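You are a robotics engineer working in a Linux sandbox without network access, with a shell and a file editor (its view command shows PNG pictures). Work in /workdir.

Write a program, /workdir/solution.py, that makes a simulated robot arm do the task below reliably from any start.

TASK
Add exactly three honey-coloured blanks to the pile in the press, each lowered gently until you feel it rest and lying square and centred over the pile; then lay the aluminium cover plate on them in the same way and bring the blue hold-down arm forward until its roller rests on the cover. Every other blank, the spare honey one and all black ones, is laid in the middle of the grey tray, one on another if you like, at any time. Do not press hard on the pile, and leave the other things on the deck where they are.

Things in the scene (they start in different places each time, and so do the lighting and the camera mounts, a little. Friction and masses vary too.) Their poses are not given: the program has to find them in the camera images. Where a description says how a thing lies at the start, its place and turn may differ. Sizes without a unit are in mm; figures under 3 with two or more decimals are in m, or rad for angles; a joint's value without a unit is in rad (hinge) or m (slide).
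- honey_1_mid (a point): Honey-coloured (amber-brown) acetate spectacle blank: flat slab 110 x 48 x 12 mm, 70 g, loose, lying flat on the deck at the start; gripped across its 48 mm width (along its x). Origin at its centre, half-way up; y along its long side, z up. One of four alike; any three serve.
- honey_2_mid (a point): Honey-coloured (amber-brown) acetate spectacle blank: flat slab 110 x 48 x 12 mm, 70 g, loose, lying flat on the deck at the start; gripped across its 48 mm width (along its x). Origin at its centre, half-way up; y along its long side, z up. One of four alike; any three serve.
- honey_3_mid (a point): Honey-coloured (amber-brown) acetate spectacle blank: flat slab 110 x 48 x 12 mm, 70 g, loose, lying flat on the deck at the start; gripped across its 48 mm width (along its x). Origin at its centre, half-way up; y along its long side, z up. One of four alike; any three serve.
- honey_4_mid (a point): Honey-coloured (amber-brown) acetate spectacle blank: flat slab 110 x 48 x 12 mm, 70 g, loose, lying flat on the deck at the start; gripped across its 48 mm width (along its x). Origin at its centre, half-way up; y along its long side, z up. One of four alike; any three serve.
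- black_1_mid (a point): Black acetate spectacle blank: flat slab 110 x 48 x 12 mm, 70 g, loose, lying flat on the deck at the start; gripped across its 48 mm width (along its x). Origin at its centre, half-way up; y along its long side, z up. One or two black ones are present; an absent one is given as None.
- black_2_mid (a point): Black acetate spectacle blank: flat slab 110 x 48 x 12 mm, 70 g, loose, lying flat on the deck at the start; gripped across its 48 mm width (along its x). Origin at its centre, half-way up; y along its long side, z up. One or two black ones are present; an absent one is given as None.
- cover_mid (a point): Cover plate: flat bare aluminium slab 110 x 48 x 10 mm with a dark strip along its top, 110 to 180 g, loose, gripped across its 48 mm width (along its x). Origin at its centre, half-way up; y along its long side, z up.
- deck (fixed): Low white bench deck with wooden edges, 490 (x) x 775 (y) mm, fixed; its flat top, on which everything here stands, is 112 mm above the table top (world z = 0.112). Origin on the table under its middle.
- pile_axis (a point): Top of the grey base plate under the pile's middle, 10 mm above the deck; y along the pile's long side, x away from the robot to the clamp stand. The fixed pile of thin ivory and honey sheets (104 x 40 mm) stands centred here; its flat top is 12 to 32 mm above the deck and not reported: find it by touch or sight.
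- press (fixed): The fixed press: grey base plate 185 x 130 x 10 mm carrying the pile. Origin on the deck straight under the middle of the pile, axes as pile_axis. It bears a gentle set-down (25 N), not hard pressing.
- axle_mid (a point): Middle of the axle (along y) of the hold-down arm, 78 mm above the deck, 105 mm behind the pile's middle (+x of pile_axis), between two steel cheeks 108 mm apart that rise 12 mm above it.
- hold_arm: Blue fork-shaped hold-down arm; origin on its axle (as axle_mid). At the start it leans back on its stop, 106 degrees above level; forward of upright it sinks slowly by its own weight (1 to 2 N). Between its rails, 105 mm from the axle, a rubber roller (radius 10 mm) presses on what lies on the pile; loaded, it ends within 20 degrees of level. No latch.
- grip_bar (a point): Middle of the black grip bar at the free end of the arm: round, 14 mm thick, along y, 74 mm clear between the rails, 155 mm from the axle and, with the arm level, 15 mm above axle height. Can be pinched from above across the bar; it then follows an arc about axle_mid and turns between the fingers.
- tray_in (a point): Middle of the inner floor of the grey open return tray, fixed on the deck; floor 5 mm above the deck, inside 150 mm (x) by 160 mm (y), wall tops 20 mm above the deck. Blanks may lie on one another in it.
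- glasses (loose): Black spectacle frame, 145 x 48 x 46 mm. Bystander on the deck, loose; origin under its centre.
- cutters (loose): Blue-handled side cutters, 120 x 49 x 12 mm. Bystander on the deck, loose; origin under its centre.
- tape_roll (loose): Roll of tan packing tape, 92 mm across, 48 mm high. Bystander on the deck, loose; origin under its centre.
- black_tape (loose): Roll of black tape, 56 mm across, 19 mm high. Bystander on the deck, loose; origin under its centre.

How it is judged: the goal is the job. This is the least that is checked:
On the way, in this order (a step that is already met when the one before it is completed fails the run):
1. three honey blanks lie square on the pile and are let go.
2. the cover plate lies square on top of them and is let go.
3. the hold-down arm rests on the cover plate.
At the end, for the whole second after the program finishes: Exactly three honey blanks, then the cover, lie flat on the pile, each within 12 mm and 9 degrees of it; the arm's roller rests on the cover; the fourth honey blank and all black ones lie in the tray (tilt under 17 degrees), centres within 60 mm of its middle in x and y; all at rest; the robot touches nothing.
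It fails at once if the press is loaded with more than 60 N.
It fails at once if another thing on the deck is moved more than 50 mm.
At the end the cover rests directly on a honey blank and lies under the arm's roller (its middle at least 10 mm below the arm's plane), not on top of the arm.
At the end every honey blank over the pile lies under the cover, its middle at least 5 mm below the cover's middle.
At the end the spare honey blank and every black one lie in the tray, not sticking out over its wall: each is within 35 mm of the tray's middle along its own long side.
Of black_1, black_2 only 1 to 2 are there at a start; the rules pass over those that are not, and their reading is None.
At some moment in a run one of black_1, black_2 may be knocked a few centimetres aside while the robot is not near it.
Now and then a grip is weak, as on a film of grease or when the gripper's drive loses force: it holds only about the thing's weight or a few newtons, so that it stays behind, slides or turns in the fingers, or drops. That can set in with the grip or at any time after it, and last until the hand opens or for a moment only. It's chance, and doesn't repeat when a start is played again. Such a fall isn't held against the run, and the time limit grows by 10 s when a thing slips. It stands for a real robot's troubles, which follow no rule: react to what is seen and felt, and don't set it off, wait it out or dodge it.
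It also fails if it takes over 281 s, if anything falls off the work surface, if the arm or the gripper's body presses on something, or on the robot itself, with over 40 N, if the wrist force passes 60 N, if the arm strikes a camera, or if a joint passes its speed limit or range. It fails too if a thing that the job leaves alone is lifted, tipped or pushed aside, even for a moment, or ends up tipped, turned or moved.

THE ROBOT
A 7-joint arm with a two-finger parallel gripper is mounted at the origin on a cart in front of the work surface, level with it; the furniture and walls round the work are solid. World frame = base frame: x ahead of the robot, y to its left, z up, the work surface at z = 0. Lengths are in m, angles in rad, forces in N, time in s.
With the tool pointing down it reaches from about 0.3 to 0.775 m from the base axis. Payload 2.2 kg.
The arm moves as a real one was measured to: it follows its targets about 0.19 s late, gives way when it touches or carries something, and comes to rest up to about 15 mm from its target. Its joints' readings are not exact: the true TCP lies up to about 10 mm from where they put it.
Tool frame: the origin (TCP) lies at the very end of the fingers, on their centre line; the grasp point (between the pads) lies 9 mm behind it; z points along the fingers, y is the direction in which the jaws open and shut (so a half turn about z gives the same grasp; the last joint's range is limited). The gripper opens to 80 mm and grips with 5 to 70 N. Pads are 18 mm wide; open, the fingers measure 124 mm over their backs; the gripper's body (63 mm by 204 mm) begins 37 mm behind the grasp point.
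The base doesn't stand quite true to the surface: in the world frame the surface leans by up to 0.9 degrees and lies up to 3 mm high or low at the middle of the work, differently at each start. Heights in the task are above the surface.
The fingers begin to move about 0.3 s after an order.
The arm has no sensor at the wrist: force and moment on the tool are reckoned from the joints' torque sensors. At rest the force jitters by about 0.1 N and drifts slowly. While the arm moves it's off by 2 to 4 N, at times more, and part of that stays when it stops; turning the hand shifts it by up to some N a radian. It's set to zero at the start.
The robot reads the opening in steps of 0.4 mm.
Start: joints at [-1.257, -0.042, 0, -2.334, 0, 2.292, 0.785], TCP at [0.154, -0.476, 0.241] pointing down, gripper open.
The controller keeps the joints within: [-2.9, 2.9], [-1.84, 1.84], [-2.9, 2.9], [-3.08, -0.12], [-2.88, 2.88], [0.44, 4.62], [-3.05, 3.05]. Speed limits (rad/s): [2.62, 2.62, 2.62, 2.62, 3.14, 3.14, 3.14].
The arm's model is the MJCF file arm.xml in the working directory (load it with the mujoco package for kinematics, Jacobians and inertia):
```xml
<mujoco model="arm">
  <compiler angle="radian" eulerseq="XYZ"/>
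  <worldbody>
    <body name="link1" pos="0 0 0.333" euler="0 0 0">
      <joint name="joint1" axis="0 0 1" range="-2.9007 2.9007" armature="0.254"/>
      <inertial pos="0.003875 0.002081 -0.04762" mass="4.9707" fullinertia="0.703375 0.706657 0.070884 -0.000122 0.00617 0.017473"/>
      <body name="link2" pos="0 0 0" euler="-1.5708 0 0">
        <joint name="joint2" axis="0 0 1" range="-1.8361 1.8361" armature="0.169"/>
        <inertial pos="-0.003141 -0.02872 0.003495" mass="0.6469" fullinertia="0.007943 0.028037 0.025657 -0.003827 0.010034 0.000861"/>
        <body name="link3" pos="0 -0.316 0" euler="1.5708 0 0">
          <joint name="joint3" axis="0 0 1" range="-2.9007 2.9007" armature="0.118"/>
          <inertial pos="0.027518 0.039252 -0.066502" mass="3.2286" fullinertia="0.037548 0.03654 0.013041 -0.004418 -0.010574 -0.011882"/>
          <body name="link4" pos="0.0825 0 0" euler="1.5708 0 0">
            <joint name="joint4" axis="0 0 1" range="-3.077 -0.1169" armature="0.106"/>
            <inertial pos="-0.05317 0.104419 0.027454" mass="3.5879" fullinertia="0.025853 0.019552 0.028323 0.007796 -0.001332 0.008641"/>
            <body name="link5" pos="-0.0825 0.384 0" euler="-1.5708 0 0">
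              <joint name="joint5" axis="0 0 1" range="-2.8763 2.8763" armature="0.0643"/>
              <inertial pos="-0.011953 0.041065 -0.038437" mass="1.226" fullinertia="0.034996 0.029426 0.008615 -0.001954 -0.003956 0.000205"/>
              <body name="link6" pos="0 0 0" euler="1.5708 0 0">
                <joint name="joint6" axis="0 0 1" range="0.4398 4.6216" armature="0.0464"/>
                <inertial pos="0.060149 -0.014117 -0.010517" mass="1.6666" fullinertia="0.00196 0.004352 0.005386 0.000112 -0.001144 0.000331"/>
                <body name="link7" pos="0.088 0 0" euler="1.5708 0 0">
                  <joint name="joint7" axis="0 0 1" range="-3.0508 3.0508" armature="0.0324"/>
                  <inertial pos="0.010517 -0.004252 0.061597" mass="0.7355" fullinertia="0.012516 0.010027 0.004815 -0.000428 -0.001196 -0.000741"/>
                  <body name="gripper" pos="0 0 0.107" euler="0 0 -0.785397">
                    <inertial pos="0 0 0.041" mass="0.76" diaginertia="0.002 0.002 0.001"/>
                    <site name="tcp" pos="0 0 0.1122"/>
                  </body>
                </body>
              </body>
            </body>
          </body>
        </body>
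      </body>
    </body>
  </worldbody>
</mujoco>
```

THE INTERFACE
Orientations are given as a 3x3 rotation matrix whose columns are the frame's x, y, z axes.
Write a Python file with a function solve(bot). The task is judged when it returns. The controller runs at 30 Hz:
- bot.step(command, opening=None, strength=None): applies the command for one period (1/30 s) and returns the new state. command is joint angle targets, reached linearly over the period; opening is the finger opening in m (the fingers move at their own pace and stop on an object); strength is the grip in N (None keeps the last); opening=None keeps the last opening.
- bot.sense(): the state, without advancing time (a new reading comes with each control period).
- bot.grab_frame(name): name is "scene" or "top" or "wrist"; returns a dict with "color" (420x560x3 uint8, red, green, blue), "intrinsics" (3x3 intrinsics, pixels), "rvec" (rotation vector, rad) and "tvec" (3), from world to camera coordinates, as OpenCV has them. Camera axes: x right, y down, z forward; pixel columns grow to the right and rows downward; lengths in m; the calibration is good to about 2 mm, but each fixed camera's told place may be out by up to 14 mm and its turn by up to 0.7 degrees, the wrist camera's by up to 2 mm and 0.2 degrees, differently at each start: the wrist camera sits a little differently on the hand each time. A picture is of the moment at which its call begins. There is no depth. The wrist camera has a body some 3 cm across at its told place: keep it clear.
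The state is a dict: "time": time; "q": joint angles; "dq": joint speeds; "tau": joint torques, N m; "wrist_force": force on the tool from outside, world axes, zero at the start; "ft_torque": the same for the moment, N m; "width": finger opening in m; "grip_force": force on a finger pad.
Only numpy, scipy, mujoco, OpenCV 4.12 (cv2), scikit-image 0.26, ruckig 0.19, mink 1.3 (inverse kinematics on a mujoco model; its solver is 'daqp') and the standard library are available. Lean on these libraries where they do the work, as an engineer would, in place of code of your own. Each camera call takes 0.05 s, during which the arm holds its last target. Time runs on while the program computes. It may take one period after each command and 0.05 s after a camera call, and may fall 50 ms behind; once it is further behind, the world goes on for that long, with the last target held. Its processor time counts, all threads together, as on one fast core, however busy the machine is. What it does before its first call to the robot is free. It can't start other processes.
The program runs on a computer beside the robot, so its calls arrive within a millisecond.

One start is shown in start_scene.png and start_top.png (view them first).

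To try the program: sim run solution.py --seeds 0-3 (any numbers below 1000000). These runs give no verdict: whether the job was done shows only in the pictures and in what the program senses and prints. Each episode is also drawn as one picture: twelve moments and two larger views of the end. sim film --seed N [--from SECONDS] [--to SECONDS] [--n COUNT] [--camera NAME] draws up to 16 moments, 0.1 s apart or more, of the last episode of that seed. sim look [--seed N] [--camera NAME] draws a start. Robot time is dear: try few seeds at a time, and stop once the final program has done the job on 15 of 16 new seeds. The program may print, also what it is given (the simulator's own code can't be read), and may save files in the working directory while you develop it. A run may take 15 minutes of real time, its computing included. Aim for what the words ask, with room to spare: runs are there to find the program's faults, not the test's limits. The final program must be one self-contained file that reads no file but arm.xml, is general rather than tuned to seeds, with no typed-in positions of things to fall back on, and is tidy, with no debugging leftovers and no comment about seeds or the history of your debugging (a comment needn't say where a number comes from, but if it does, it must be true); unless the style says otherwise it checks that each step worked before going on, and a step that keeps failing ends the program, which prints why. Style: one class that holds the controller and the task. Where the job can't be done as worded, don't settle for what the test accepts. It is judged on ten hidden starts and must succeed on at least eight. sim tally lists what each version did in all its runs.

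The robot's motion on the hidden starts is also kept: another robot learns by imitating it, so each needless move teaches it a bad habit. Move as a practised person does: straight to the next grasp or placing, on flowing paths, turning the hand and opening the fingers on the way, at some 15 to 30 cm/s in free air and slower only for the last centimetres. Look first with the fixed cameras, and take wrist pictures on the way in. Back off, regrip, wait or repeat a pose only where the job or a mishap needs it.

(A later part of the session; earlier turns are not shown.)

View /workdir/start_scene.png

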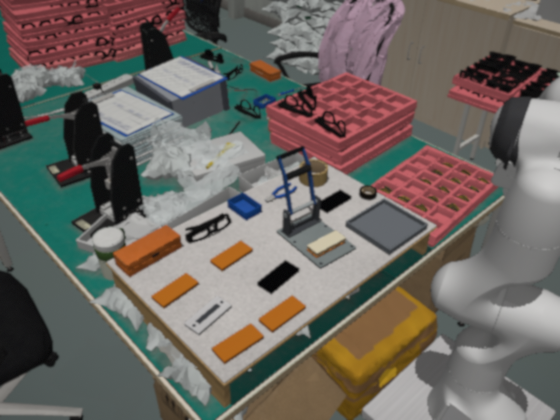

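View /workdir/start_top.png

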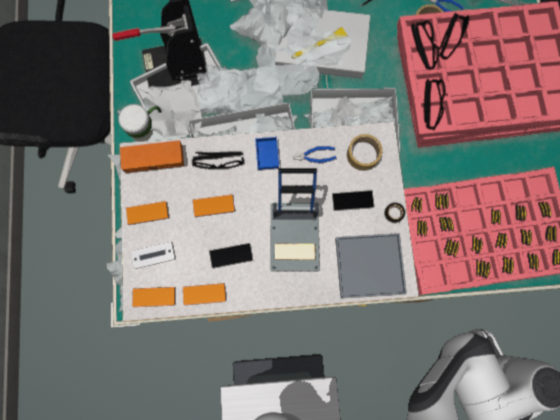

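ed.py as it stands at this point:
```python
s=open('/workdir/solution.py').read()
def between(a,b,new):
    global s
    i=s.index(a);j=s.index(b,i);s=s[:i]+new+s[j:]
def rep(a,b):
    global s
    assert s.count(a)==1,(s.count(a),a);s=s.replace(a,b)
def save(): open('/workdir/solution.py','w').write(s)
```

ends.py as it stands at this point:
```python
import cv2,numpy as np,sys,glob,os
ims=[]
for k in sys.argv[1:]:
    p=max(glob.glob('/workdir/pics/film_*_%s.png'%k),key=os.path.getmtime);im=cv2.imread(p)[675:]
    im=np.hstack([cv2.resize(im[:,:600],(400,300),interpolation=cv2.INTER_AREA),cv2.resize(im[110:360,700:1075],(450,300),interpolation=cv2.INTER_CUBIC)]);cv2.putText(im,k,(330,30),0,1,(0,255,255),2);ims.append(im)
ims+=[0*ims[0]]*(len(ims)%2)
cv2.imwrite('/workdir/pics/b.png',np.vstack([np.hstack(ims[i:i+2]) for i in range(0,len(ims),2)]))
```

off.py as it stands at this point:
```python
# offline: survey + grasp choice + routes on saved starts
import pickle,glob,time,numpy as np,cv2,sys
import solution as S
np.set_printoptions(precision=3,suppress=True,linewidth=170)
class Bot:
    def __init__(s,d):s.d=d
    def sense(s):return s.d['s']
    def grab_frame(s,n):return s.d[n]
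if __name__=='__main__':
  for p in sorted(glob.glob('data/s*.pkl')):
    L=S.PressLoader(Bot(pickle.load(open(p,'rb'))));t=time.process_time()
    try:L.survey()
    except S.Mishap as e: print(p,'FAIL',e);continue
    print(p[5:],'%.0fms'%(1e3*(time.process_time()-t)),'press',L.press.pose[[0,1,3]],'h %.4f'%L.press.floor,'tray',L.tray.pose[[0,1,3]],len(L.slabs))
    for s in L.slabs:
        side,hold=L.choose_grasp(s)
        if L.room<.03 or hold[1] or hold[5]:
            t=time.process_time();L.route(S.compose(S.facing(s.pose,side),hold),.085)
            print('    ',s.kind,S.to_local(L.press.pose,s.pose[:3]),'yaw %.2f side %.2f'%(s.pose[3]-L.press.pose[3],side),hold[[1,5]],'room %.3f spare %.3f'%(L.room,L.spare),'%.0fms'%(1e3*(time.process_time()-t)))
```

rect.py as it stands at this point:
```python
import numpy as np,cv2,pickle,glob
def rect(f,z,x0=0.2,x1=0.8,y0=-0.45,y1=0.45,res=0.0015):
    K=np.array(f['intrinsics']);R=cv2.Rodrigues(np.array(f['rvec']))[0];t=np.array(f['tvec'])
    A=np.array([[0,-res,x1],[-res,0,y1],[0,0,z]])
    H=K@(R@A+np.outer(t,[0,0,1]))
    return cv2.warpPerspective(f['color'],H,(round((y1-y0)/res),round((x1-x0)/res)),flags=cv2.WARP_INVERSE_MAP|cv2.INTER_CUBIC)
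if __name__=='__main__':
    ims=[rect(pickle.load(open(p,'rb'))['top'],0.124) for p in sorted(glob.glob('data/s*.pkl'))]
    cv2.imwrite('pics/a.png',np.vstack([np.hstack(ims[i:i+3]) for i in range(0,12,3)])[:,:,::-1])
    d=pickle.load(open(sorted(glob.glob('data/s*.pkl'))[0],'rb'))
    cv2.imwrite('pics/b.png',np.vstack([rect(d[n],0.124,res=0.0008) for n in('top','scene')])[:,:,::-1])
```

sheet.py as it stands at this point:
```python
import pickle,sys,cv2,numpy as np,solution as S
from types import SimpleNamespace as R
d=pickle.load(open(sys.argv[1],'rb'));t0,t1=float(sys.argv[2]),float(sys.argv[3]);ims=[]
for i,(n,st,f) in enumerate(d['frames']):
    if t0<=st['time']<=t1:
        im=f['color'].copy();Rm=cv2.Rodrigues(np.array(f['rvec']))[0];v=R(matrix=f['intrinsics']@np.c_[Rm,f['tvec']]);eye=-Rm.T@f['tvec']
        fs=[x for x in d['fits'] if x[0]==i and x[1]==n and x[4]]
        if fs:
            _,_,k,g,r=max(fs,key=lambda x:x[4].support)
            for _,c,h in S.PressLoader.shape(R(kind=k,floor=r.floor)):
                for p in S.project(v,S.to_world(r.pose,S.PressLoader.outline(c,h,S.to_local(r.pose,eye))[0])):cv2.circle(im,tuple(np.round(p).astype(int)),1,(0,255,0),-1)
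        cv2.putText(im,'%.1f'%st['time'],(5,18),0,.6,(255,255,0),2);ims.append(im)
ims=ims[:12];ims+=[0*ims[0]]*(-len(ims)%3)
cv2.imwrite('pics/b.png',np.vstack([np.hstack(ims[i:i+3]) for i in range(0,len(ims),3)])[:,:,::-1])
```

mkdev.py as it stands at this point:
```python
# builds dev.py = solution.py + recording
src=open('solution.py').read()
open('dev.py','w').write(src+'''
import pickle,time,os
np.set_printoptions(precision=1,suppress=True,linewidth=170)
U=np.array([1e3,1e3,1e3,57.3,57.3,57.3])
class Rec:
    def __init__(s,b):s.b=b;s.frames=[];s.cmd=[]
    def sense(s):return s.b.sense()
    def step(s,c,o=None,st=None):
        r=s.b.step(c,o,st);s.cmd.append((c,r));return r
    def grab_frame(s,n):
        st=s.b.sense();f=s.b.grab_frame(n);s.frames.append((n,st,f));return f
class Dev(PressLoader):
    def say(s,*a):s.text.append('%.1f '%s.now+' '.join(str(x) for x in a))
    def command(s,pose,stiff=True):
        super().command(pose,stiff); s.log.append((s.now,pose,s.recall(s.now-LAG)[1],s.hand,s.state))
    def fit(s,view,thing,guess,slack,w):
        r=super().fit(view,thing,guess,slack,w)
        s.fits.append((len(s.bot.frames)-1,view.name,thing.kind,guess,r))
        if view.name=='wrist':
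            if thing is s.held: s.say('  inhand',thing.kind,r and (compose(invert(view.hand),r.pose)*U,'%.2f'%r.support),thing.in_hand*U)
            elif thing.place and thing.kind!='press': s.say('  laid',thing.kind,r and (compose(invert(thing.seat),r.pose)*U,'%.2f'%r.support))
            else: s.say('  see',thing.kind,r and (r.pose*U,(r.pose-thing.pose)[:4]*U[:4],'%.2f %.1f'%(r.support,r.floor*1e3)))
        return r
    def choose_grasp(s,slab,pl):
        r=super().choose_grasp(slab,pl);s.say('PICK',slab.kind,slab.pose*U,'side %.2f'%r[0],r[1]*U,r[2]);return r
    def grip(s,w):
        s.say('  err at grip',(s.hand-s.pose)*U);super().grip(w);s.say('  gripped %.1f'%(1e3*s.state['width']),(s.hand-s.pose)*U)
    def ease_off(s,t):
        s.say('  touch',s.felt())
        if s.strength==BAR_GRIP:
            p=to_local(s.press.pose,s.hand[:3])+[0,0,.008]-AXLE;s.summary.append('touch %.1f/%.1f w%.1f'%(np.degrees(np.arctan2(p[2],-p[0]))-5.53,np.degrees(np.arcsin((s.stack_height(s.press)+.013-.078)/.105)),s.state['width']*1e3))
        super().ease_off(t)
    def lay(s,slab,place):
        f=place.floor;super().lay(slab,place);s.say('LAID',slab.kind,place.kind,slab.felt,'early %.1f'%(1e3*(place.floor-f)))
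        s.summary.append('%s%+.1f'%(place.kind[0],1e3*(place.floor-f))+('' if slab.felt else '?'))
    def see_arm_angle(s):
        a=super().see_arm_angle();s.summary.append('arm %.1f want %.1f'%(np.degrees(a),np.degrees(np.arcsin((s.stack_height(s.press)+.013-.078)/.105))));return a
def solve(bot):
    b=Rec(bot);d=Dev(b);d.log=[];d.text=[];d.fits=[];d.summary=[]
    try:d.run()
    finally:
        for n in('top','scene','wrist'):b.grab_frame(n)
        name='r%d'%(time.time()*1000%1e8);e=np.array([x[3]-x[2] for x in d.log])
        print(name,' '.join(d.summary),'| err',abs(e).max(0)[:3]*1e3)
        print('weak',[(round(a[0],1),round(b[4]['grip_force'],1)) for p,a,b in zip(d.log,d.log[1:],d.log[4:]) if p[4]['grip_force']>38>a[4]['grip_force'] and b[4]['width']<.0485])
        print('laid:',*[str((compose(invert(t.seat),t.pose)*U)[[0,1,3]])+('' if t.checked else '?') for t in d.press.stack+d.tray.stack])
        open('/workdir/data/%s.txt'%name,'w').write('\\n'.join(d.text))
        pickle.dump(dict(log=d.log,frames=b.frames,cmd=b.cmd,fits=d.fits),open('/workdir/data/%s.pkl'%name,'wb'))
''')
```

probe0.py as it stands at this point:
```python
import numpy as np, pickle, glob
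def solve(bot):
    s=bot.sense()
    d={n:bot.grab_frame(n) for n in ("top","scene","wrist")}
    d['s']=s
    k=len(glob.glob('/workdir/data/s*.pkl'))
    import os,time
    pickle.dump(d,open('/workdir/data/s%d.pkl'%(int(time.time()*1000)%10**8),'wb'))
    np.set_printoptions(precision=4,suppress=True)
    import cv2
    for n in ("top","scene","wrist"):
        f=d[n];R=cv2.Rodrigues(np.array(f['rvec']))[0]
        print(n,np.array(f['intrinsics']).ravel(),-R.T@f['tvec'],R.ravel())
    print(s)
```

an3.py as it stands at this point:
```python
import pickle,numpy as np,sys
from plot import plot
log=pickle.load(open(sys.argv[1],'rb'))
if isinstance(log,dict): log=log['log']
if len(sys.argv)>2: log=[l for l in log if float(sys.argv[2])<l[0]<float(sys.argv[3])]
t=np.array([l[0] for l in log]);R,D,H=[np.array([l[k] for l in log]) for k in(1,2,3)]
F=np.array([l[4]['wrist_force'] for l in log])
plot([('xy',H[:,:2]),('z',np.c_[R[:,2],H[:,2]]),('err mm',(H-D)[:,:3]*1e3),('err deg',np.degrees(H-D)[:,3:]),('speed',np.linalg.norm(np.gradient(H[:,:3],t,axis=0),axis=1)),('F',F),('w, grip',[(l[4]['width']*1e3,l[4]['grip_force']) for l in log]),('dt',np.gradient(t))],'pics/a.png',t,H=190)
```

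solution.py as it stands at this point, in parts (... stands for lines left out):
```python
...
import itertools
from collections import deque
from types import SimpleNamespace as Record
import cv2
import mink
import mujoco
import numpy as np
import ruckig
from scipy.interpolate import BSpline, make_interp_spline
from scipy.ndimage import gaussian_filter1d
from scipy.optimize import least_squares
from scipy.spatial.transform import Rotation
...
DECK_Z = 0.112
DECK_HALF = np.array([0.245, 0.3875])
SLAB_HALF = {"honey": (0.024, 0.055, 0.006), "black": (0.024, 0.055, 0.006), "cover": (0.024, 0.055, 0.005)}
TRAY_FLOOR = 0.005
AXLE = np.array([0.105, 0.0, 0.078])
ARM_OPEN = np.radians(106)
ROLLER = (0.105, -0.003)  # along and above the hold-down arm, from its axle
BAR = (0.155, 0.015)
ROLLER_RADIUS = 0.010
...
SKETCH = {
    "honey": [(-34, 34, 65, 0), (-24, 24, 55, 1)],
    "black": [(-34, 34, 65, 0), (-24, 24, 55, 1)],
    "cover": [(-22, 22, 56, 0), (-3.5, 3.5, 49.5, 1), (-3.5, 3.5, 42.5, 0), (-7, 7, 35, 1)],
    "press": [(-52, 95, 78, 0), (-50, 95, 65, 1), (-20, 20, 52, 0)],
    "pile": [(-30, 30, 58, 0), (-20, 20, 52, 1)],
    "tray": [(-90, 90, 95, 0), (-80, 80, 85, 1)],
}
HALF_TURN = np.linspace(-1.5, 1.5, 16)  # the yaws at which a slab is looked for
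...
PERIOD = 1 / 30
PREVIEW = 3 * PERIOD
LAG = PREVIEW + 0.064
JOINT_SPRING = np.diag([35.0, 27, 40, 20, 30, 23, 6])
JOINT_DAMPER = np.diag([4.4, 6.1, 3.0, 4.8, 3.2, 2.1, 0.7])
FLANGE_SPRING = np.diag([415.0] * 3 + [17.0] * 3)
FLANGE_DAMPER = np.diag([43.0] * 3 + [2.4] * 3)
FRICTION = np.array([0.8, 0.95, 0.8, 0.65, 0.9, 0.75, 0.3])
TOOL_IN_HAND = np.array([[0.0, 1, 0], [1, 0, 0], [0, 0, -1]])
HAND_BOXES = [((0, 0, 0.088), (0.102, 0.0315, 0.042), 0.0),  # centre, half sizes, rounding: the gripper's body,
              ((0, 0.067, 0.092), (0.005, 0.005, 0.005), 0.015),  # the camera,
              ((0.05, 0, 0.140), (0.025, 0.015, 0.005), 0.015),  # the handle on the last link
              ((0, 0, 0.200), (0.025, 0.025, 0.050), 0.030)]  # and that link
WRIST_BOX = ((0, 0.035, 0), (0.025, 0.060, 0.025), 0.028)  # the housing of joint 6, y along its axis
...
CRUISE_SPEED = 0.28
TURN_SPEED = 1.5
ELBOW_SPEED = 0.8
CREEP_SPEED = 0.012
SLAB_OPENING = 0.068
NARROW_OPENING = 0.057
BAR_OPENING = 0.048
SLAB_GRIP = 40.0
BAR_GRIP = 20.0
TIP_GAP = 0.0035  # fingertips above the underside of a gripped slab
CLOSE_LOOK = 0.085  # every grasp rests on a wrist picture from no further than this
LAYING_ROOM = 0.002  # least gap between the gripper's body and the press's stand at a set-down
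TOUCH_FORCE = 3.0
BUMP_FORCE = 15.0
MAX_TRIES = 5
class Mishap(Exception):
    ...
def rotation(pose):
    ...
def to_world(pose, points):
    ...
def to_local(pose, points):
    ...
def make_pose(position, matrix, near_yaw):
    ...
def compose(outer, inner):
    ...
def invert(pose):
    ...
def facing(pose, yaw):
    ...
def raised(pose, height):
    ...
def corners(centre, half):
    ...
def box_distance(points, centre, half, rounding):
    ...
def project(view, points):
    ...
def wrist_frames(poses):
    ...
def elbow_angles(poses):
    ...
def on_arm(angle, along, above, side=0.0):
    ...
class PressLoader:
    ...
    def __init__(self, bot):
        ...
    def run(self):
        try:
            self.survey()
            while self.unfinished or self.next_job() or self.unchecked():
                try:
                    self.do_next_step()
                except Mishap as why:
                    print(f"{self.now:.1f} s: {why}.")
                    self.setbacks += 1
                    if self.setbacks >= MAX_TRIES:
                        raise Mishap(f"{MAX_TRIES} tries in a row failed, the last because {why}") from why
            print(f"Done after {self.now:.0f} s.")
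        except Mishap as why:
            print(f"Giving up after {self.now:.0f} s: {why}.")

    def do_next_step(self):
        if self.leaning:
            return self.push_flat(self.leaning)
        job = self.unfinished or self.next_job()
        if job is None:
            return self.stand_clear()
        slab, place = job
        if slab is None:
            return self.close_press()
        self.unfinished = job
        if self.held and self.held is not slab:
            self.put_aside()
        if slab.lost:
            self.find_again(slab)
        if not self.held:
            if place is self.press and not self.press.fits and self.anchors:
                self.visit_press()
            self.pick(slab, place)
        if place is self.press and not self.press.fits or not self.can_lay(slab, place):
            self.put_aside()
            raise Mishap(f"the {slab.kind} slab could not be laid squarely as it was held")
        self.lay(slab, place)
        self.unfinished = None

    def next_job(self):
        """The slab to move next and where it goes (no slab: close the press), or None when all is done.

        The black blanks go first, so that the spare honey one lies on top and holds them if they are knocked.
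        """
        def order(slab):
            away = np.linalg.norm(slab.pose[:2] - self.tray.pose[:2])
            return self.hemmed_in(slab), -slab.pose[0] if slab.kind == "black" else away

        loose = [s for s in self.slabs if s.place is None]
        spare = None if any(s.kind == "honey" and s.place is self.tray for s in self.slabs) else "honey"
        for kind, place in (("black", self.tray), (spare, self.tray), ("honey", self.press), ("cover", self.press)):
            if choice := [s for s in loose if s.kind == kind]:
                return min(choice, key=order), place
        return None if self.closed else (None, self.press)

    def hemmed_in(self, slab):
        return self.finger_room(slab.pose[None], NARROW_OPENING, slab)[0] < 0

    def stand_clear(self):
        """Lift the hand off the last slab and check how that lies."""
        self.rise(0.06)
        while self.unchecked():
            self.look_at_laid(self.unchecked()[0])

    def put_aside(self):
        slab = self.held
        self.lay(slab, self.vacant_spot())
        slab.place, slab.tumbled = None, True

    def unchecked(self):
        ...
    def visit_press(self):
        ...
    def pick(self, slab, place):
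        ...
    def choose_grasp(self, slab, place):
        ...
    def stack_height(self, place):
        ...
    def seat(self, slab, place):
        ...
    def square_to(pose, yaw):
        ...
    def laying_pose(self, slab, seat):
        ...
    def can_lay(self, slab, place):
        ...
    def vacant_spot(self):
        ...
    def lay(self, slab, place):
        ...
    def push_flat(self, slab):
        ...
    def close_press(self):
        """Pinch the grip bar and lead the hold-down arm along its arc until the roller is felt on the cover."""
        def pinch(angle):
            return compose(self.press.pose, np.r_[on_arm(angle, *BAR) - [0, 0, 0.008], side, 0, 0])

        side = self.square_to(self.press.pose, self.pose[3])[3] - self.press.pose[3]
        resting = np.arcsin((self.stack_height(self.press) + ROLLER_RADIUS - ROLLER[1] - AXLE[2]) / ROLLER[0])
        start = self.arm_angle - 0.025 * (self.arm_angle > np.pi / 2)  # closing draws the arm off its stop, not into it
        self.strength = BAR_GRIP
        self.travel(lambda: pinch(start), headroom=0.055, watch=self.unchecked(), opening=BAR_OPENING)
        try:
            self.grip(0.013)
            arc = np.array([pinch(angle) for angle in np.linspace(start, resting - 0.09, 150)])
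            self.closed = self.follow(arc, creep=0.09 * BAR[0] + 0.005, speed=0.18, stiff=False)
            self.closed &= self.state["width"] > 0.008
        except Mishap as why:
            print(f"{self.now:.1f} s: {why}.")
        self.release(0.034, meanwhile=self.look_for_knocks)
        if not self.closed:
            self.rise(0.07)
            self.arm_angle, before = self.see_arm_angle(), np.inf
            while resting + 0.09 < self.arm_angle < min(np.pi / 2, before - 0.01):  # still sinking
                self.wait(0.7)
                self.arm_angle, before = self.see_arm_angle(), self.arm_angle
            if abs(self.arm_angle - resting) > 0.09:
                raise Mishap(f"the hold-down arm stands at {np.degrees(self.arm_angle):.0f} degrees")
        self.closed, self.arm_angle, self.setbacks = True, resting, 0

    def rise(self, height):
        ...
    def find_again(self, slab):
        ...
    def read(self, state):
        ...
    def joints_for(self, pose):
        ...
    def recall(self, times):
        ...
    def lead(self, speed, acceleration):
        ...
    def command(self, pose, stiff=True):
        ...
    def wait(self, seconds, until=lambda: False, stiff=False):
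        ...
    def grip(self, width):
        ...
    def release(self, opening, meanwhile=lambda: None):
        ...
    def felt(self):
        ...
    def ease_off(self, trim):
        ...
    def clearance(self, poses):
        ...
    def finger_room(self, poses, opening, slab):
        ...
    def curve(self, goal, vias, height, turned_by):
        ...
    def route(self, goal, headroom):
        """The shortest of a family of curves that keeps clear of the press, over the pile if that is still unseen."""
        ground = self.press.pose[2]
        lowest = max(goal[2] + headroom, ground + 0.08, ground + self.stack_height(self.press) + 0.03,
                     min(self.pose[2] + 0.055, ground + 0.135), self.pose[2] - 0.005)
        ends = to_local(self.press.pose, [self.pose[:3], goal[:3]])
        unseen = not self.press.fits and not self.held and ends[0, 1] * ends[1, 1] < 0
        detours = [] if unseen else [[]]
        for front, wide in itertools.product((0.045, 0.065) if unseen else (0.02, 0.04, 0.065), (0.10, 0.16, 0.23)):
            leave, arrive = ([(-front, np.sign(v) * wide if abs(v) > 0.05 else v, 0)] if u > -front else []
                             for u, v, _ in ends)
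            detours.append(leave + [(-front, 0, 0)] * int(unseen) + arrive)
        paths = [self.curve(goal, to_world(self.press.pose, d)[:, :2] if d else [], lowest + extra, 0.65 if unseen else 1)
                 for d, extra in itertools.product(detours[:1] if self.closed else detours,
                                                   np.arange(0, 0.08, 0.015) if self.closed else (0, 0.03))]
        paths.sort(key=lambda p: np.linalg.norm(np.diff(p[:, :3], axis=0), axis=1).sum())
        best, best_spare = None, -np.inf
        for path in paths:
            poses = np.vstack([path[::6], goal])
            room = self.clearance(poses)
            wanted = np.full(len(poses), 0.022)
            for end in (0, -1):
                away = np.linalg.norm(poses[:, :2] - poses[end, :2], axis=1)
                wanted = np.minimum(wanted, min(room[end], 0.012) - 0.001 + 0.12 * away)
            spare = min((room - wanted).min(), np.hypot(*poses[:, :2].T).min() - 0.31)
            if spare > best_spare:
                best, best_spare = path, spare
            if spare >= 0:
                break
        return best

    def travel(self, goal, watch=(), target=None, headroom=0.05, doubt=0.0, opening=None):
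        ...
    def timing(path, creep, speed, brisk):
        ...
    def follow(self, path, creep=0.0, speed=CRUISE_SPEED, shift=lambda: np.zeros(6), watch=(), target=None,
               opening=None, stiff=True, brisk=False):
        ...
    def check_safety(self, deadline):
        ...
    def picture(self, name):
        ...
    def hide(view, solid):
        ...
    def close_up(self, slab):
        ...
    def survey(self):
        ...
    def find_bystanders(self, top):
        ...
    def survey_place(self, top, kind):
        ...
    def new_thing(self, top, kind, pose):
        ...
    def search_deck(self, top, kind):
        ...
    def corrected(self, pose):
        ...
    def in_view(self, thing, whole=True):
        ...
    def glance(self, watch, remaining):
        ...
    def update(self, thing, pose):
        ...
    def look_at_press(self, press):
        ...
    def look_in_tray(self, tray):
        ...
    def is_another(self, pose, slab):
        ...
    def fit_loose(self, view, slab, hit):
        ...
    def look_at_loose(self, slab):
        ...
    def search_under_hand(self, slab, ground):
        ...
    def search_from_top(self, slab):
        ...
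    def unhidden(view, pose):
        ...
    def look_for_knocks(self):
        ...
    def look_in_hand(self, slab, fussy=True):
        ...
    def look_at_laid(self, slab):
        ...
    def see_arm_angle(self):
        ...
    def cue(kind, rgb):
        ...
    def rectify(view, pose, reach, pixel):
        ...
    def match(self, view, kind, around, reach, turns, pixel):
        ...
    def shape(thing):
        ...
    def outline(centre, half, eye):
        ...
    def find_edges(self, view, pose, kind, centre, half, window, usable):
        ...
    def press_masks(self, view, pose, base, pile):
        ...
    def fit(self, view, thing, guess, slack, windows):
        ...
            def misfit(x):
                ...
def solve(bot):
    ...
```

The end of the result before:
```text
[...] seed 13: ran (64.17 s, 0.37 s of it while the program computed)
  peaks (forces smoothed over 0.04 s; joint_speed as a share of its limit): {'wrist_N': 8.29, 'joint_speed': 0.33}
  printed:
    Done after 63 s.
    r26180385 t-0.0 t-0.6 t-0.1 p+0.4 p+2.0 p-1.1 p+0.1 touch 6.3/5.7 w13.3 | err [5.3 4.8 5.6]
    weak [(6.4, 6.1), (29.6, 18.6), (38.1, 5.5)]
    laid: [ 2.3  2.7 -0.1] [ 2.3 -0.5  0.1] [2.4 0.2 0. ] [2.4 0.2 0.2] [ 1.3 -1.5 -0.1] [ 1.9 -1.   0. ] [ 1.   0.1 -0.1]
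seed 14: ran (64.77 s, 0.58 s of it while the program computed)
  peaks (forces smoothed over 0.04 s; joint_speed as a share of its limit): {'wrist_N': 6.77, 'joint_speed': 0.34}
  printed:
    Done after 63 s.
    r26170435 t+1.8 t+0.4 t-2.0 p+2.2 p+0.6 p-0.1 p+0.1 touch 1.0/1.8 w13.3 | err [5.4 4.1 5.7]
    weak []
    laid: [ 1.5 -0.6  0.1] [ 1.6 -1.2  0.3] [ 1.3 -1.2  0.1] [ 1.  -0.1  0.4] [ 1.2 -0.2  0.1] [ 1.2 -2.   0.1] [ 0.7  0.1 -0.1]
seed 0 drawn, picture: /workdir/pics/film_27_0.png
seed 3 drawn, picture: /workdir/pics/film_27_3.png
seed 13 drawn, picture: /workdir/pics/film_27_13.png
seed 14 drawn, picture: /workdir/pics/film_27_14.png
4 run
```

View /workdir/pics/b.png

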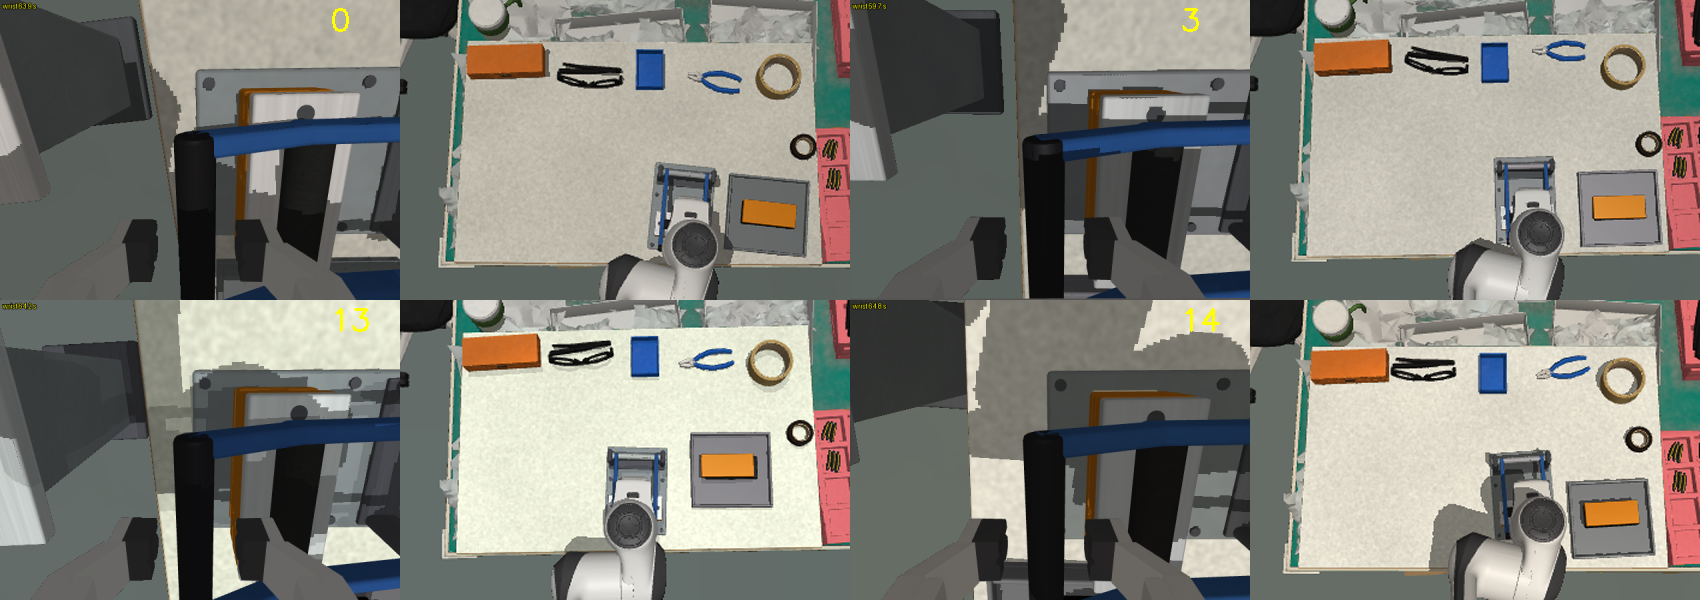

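```bash
cd /workdir; awk '$1>27 && $1<38' data/r26171654.txt; python - <<'E'
from ed import *
rep("while self.unfinished or self.next_job() or self.unchecked():","while not self.closed:")
rep("""        job = self.unfinished or self.next_job()
        if job is None:
            return self.stand_clear()
        slab, place = job
""","""        slab, place = job = self.unfinished or self.next_job()
""")
between("    def stand_clear(","    def put_aside","")
rep("(no slab: close the press), or None when all is done.","(no slab: close the press).")
rep("return None if self.closed else (None, self.press)","return None, self.press")
between("        try:\n            self.grip(0.013)","    def rise(",'''        rested = False
        try:
            self.grip(0.013)
            arc = np.array([pinch(angle) for angle in np.linspace(start, resting - 0.09, 150)])
            touched = self.follow(arc, creep=0.09 * BAR[0] + 0.005, speed=0.18, stiff=False)
            rested = touched and self.state["width"] > 0.008
        except Mishap as why:
            print(f"{self.now:.1f} s: {why}.")
        self.release(0.034)
        self.rise(0.07)
        self.arm_angle, before = self.see_arm_angle(), np.inf
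        while not rested and resting + 0.09 < self.arm_angle < min(np.pi / 2, before - 0.01):  # still sinking
            self.wait(0.7)
            self.arm_angle, before = self.see_arm_angle(), self.arm_angle
        if abs(self.arm_angle - resting) > (0.2 if rested else 0.09):
            raise Mishap(f"the hold-down arm stands at {np.degrees(self.arm_angle):.0f} degrees")
        self.closed = True

''')
rep("""for d, extra in itertools.product(detours[:1] if self.closed else detours,
                                                   np.arange(0, 0.08, 0.015) if self.closed else (0, 0.03))]""","for d, extra in itertools.product(detours, (0, 0.03))]")
save()
E
cat > mkfault.py <<'E'
import subprocess;subprocess.run(['python','mkdev.py'])
s=open('dev.py').read()
s=s.replace("def solve(bot):\n    b=Rec(bot);d=Dev(b)",'''class Faulty(Dev):
    """drops: (number of the lay, distance to the seat at which the fingers are told to open)"""
    n=0;until=-1;armed=None
    def lay(s,slab,place):
        s.n+=1;s.armed=s.plan.get(s.n);s.goal=s.seat(slab,place);super().lay(slab,place)
    def command(s,pose,stiff=True):
        if s.armed and s.held and np.linalg.norm(s.hand[:3]-s.goal[:3])<s.armed:
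            s.armed=None;s.until=s.now+.12;print('%.1f INJECT'%s.now,s.held.kind)
        o=s.opening
        if s.now<s.until:s.opening=.056
        super().command(pose,stiff);s.opening=o
def solve(bot):
    b=Rec(bot);d=Faulty(b);d.plan=PLANS[int(abs(bot.sense()['tau'][0])*1e4)%len(PLANS)];print(d.plan)''')
import sys
open('fault.py','w').write(s+'\nPLANS='+sys.argv[1]+'\n')
E
python mkfault.py "[{1:.42,3:.19,6:.25,8:.06,10:.22}]"; sim run fault.py --seeds 20,21; python ends.py 20 21
```

View /workdir/pics/b.png

```text
27.4   err at grip [ 0.3  1.1  2.4 -0.  -0.1  0. ]
28.0   gripped 47.6 [ 0.2  0.6  1.5 -0.1 -0.  -0. ]
31.2   see honey (array([474.6,  49. , 117. ,  -7.1,   0. ,   0. ]), array([-32.4, -12.1, -83. ,  -5.9]), '0.98 22.0')
31.2 PICK honey [474.6  49.  117.   -7.1   0.    0. ] side -0.12 [ 0.   0.  -2.5  0.   0.   0. ] 0.068
31.4   see honey (array([474.6,  49. , 117. ,  -7.1,   0. ,   0. ]), array([ 0., -0., -0.,  0.]), '0.98 22.0')
32.0   see honey (array([474.2,  50.4, 116.8,  -7.1,   0. ,   0. ]), array([-0.4,  1.4, -0.1, -0. ]), '1.00 22.0')
32.7   err at grip [ 0.2 -0.6  1.  -0.  -0.1  0. ]
33.4   gripped 47.6 [ 0.2 -0.3  0.8  0.  -0.1  0. ]
34.6   inhand honey (array([ 0.2,  1.4,  1.7,  0. , -0. , -0.8]), '1.00') [-0.   0.5  1.5  0.   0.  -0. ]
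36.3   touch [-2.2  0.1  3.1]
36.7 LAID honey press True early 0.3
36.7 PICK honey [406.3 163.  116.8  15.1   0.    0. ] side 0.26 [ 0.   0.  -2.5  0.   0.   0. ] 0.068
37.4   laid honey (array([ 1.5, -0.7,  0.7,  0. ,  0. ,  0. ]), '1.00')
seed 20: stopped at 0.39 s: the program stopped with an error, or used up its computing time (0.39 s, 0.09 s of it while the program computed)
  peaks (forces smoothed over 0.04 s; joint_speed as a share of its limit): {'wrist_N': 0.07, 'joint_speed': 0.0}
  printed:
    Traceback (most recent call last):
      File "/workdir/fault.py", line 1220, in solve
        print(name,' '.join(d.summary),'| err',abs(e).max(0)[:3]*1e3)
                                               ~~~~~~~~~~^^^
    ValueError: zero-size array to reduction operation maximum which has no identity
    {1: 0.42, 3: 0.19, 6: 0.25, 8: 0.06, 10: 0.22}
    Giving up after 0 s: the top camera shows 3 honey slabs.
seed 21: ran (81.57 s, 0.82 s of it while the program computed)
  peaks (forces smoothed over 0.04 s; joint_speed as a share of its limit): {'wrist_N': 12.01, 'joint_speed': 0.32}
  printed:
    {1: 0.42, 3: 0.19, 6: 0.25, 8: 0.06, 10: 0.22}
    5.2 INJECT black
    6.2 s: the black slab slipped out of the fingers.
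    19.9 INJECT honey
    20.9 s: the honey slab slipped out of the fingers.
    40.9 INJECT honey
    41.9 s: the honey slab slipped out of the fingers.
    46.5 s: the honey slab slipped out of the fingers.
    51.1 INJECT honey
    64.6 INJECT cover
    65.6 s: the cover slab slipped out of the fingers.
    Done after 80 s.
    r26378945 t+0.8 t+1.9 p+4.6 p+2.0 p-2.0 p-0.5 touch 7.3/7.1 w13.3 arm 10.0 want 7.1 | err [6.1 5.3 6.3]
    weak [(20.2, 0.0), (25.8, 39.8), (33.8, 40.1), (45.7, 4.4)]
    laid: [1.8 0.7 0.1] [ 0.5 -1.1  0.2] [0.9 0.  0.4] [ 0.9 -0.2  0.1] [ 0.8 -0.5 -0. ] [ 1.3  1.6 -2. ]
seed 21 drawn, picture: /workdir/pics/film_29_21.png
2 run
Traceback (most recent call last):
  File "/workdir/ends.py", line 4, in <module>
    p=max(glob.glob('/workdir/pics/film_*_%s.png'%k),key=os.path.getmtime);im=cv2.imread(p)[675:]
ValueError: max() iterable argument is empty
```

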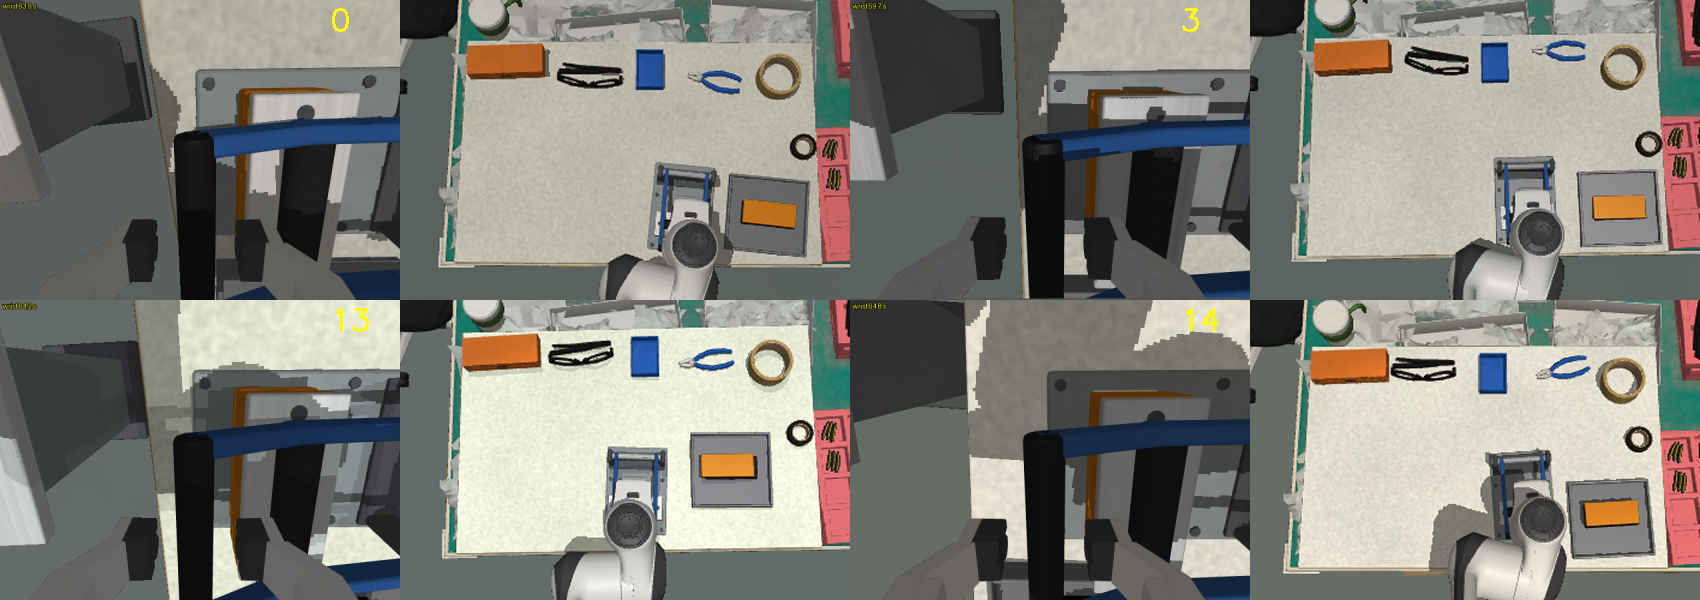

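```bash
cd /workdir; sed -i '/print/d;/for n in ("top","scene","wrist"):/d;/f=d\[n\]/d' probe0.py; sim run probe0.py --seeds 20,100-139 | tail -1; cat > t7.py <<'E'
import pickle,glob,numpy as np,solution as S,cv2
from off import Bot
from rect import rect
ims=[]
for p in sorted(glob.glob('data/s*.pkl')):
    d=pickle.load(open(p,'rb'));L=S.PressLoader(Bot(d));err=''
    try:L.survey()
    except S.Mishap as e:err=str(e)
    top=L.picture('top');sc={k:[round(float(h.score),2) for h in L.search_deck(top,k)[:n]] for k,n in(('honey',5),('black',3),('cover',2))}
    pl={k:[round(float(h.score),2) for h in L.match(top,k,S.raised(L.deck,.015),S.DECK_HALF,np.linspace(-.36,.36,7),.005)[:2]] for k in('press','tray')}
    h=sc['honey']+[0];b=sc['black']+[0,0];c=sc['cover']+[0]
    bad=err or h[3]<.85 or h[4]>.7 or b[0]<.88 or .72<b[1]<.88 or b[2]>.72 or c[0]-c[1]<.15 or any((v+[0])[0]-(v+[0])[1]<.15 for v in pl.values())
    if bad:
        print(p,err,sc,pl);im=rect(d['top'],.124,.3,.9).copy()
        for t in L.slabs+[L.press,L.tray]:cv2.circle(im,(int((.45-t.pose[1])/.0015),int((.9-t.pose[0])/.0015)),4,(0,255,0),-1)
        ims.append(im)
ims=ims[:12];ims+=[0*ims[0]]*(-len(ims)%3);cv2.imwrite('pics/a.png',np.vstack([np.hstack(ims[i:i+3]) for i in range(0,len(ims),3)])[:,:,::-1])
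E
python t7.py; awk '$1>45 && $1<60' data/r26378945.txt;  python sheet.py data/r26378945.pkl 19 28
```

View /workdir/pics/a.png

View /workdir/pics/film_29_21.png

```text
41 run
data/s23526049.pkl  {'honey': [0.99, 0.97, 0.97, 0.95, 0.59], 'black': [0.93, 0.74, 0.58], 'cover': [0.84, 0.6]} {'press': [0.93, 0.48], 'tray': [0.93, 0.5]}
data/s23535345.pkl  {'honey': [0.98, 0.94, 0.94, 0.93, 0.59], 'black': [0.94, 0.64, 0.62], 'cover': [0.8, 0.66]} {'press': [0.91, 0.55], 'tray': [0.92, 0.5]}
data/s23540172.pkl  {'honey': [0.99, 0.98, 0.96, 0.96, 0.58], 'black': [0.97, 0.95, 0.74], 'cover': [0.8, 0.64]} {'press': [0.9, 0.52], 'tray': [0.84, 0.48]}
data/s26402317.pkl the top camera shows 3 honey slabs {'honey': [0.96, 0.94, 0.93, 0.59, 0.49], 'black': [0.97, 0.75, 0.63], 'cover': [0.95, 0.67]} {'press': [0.84, 0.46], 'tray': [0.76, 0.51]}
data/s26407192.pkl  {'honey': [0.99, 0.98, 0.98, 0.96, 0.61], 'black': [0.98, 0.73, 0.66], 'cover': [0.85, 0.69]} {'press': [0.91, 0.64], 'tray': [0.92, 0.48]}
data/s26407202.pkl  {'honey': [0.98, 0.96, 0.96, 0.95, 0.59], 'black': [0.93, 0.75, 0.62], 'cover': [0.87, 0.75]} {'press': [0.88, 0.59], 'tray': [0.92, 0.56]}
data/s26416227.pkl the top camera does not show the press {'honey': [0.96, 0.94, 0.59, 0.52, 0.5], 'black': [0.74, 0.74, 0.73], 'cover': [0.63, 0.59]} {'press': [], 'tray': []}
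45.6   gripped 47.6 [ 0.   0.3  0.7 -0.  -0.1  0.1]
47.5   see honey (array([477. , 166.1, 123.3,  -1.8,   0. ,   0. ]), array([ 1. , -0.3, -6.4, -0.2]), '1.00 22.0')
47.5 PICK honey [477.  166.1 123.3  -1.8   0.    0. ] side -0.03 [ 0.   0.  -2.5  0.   0.   0. ] 0.068
47.7   see honey (array([476.9, 166.1, 123.3,  -1.8,   0. ,   0. ]), array([-0.,  0.,  0., -0.]), '1.00 22.0')
48.4   see honey (array([476.7, 166.3, 123. ,  -1.8,   0. ,   0. ]), array([-0.2,  0.2, -0.4,  0. ]), '1.00 22.0')
49.1   err at grip [-0.2  0.3  1.  -0.1 -0.1  0.1]
49.7   gripped 47.6 [-0.1  0.3  0.8 -0.1 -0.1  0.1]
50.9   inhand honey (array([-0.1,  0.6,  1.2,  0.1,  0. , -0.9]), '1.00') [ 0.  -0.3  1.5  0.   0.  -0.1]
51.9   touch [ 0.6 -0.2  4.5]
52.8 LAID honey press True early 2.0
52.8 PICK honey [404.8 308.6 122.1  -7.4   0.    0. ] side -0.13 [ 0.   0.  -2.5  0.   0.   0. ] 0.068
53.5   laid honey (array([-0.8,  2.2, -0.4,  0.1,  0. ,  0. ]), '0.48')
53.7   laid honey (array([-0.7, -0. , -0. ,  0.2,  0. ,  0. ]), '0.47')
54.4   see honey (array([406. , 308.5, 122.2,  -7.3,   0. ,   0. ]), array([ 1.2, -0.1,  0.1,  0. ]), '1.00 22.0')
54.6   see honey (array([406.2, 308.9, 122.8,  -7.3,   0. ,   0. ]), array([0.2, 0.4, 0.5, 0. ]), '1.00 22.0')
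55.4   err at grip [-0.6  1.2  2.3 -0.1 -0.1  0.1]
56.0   gripped 47.6 [-0.5  0.6  1.1 -0.2 -0.   0. ]
57.6   inhand honey (array([-0. , -0. ,  0.9,  0.2, -0. , -0.4]), '1.00') [ 0.  -1.1  0.2  0.   0.  -0.1]
59.5   touch [-1.6  0.4  3.3]
59.9 LAID honey press True early -2.0
59.9 PICK cover [659.5 124.1 123.2   3.6   0.    0. ] side 0.06 [ 0.   0.  -0.6  0.   0.  -7.2] 0.068
Traceback (most recent call last):
  File "/workdir/t7.py", line 15, in <module>
    for t in L.slabs+[L.press,L.tray]:cv2.circle(im,(int((.45-t.pose[1])/.0015),int((.9-t.pose[0])/.0015)),4,(0,255,0),-1)
                                                              ^^^^^^
AttributeError: 'NoneType' object has no attribute 'pose'
```

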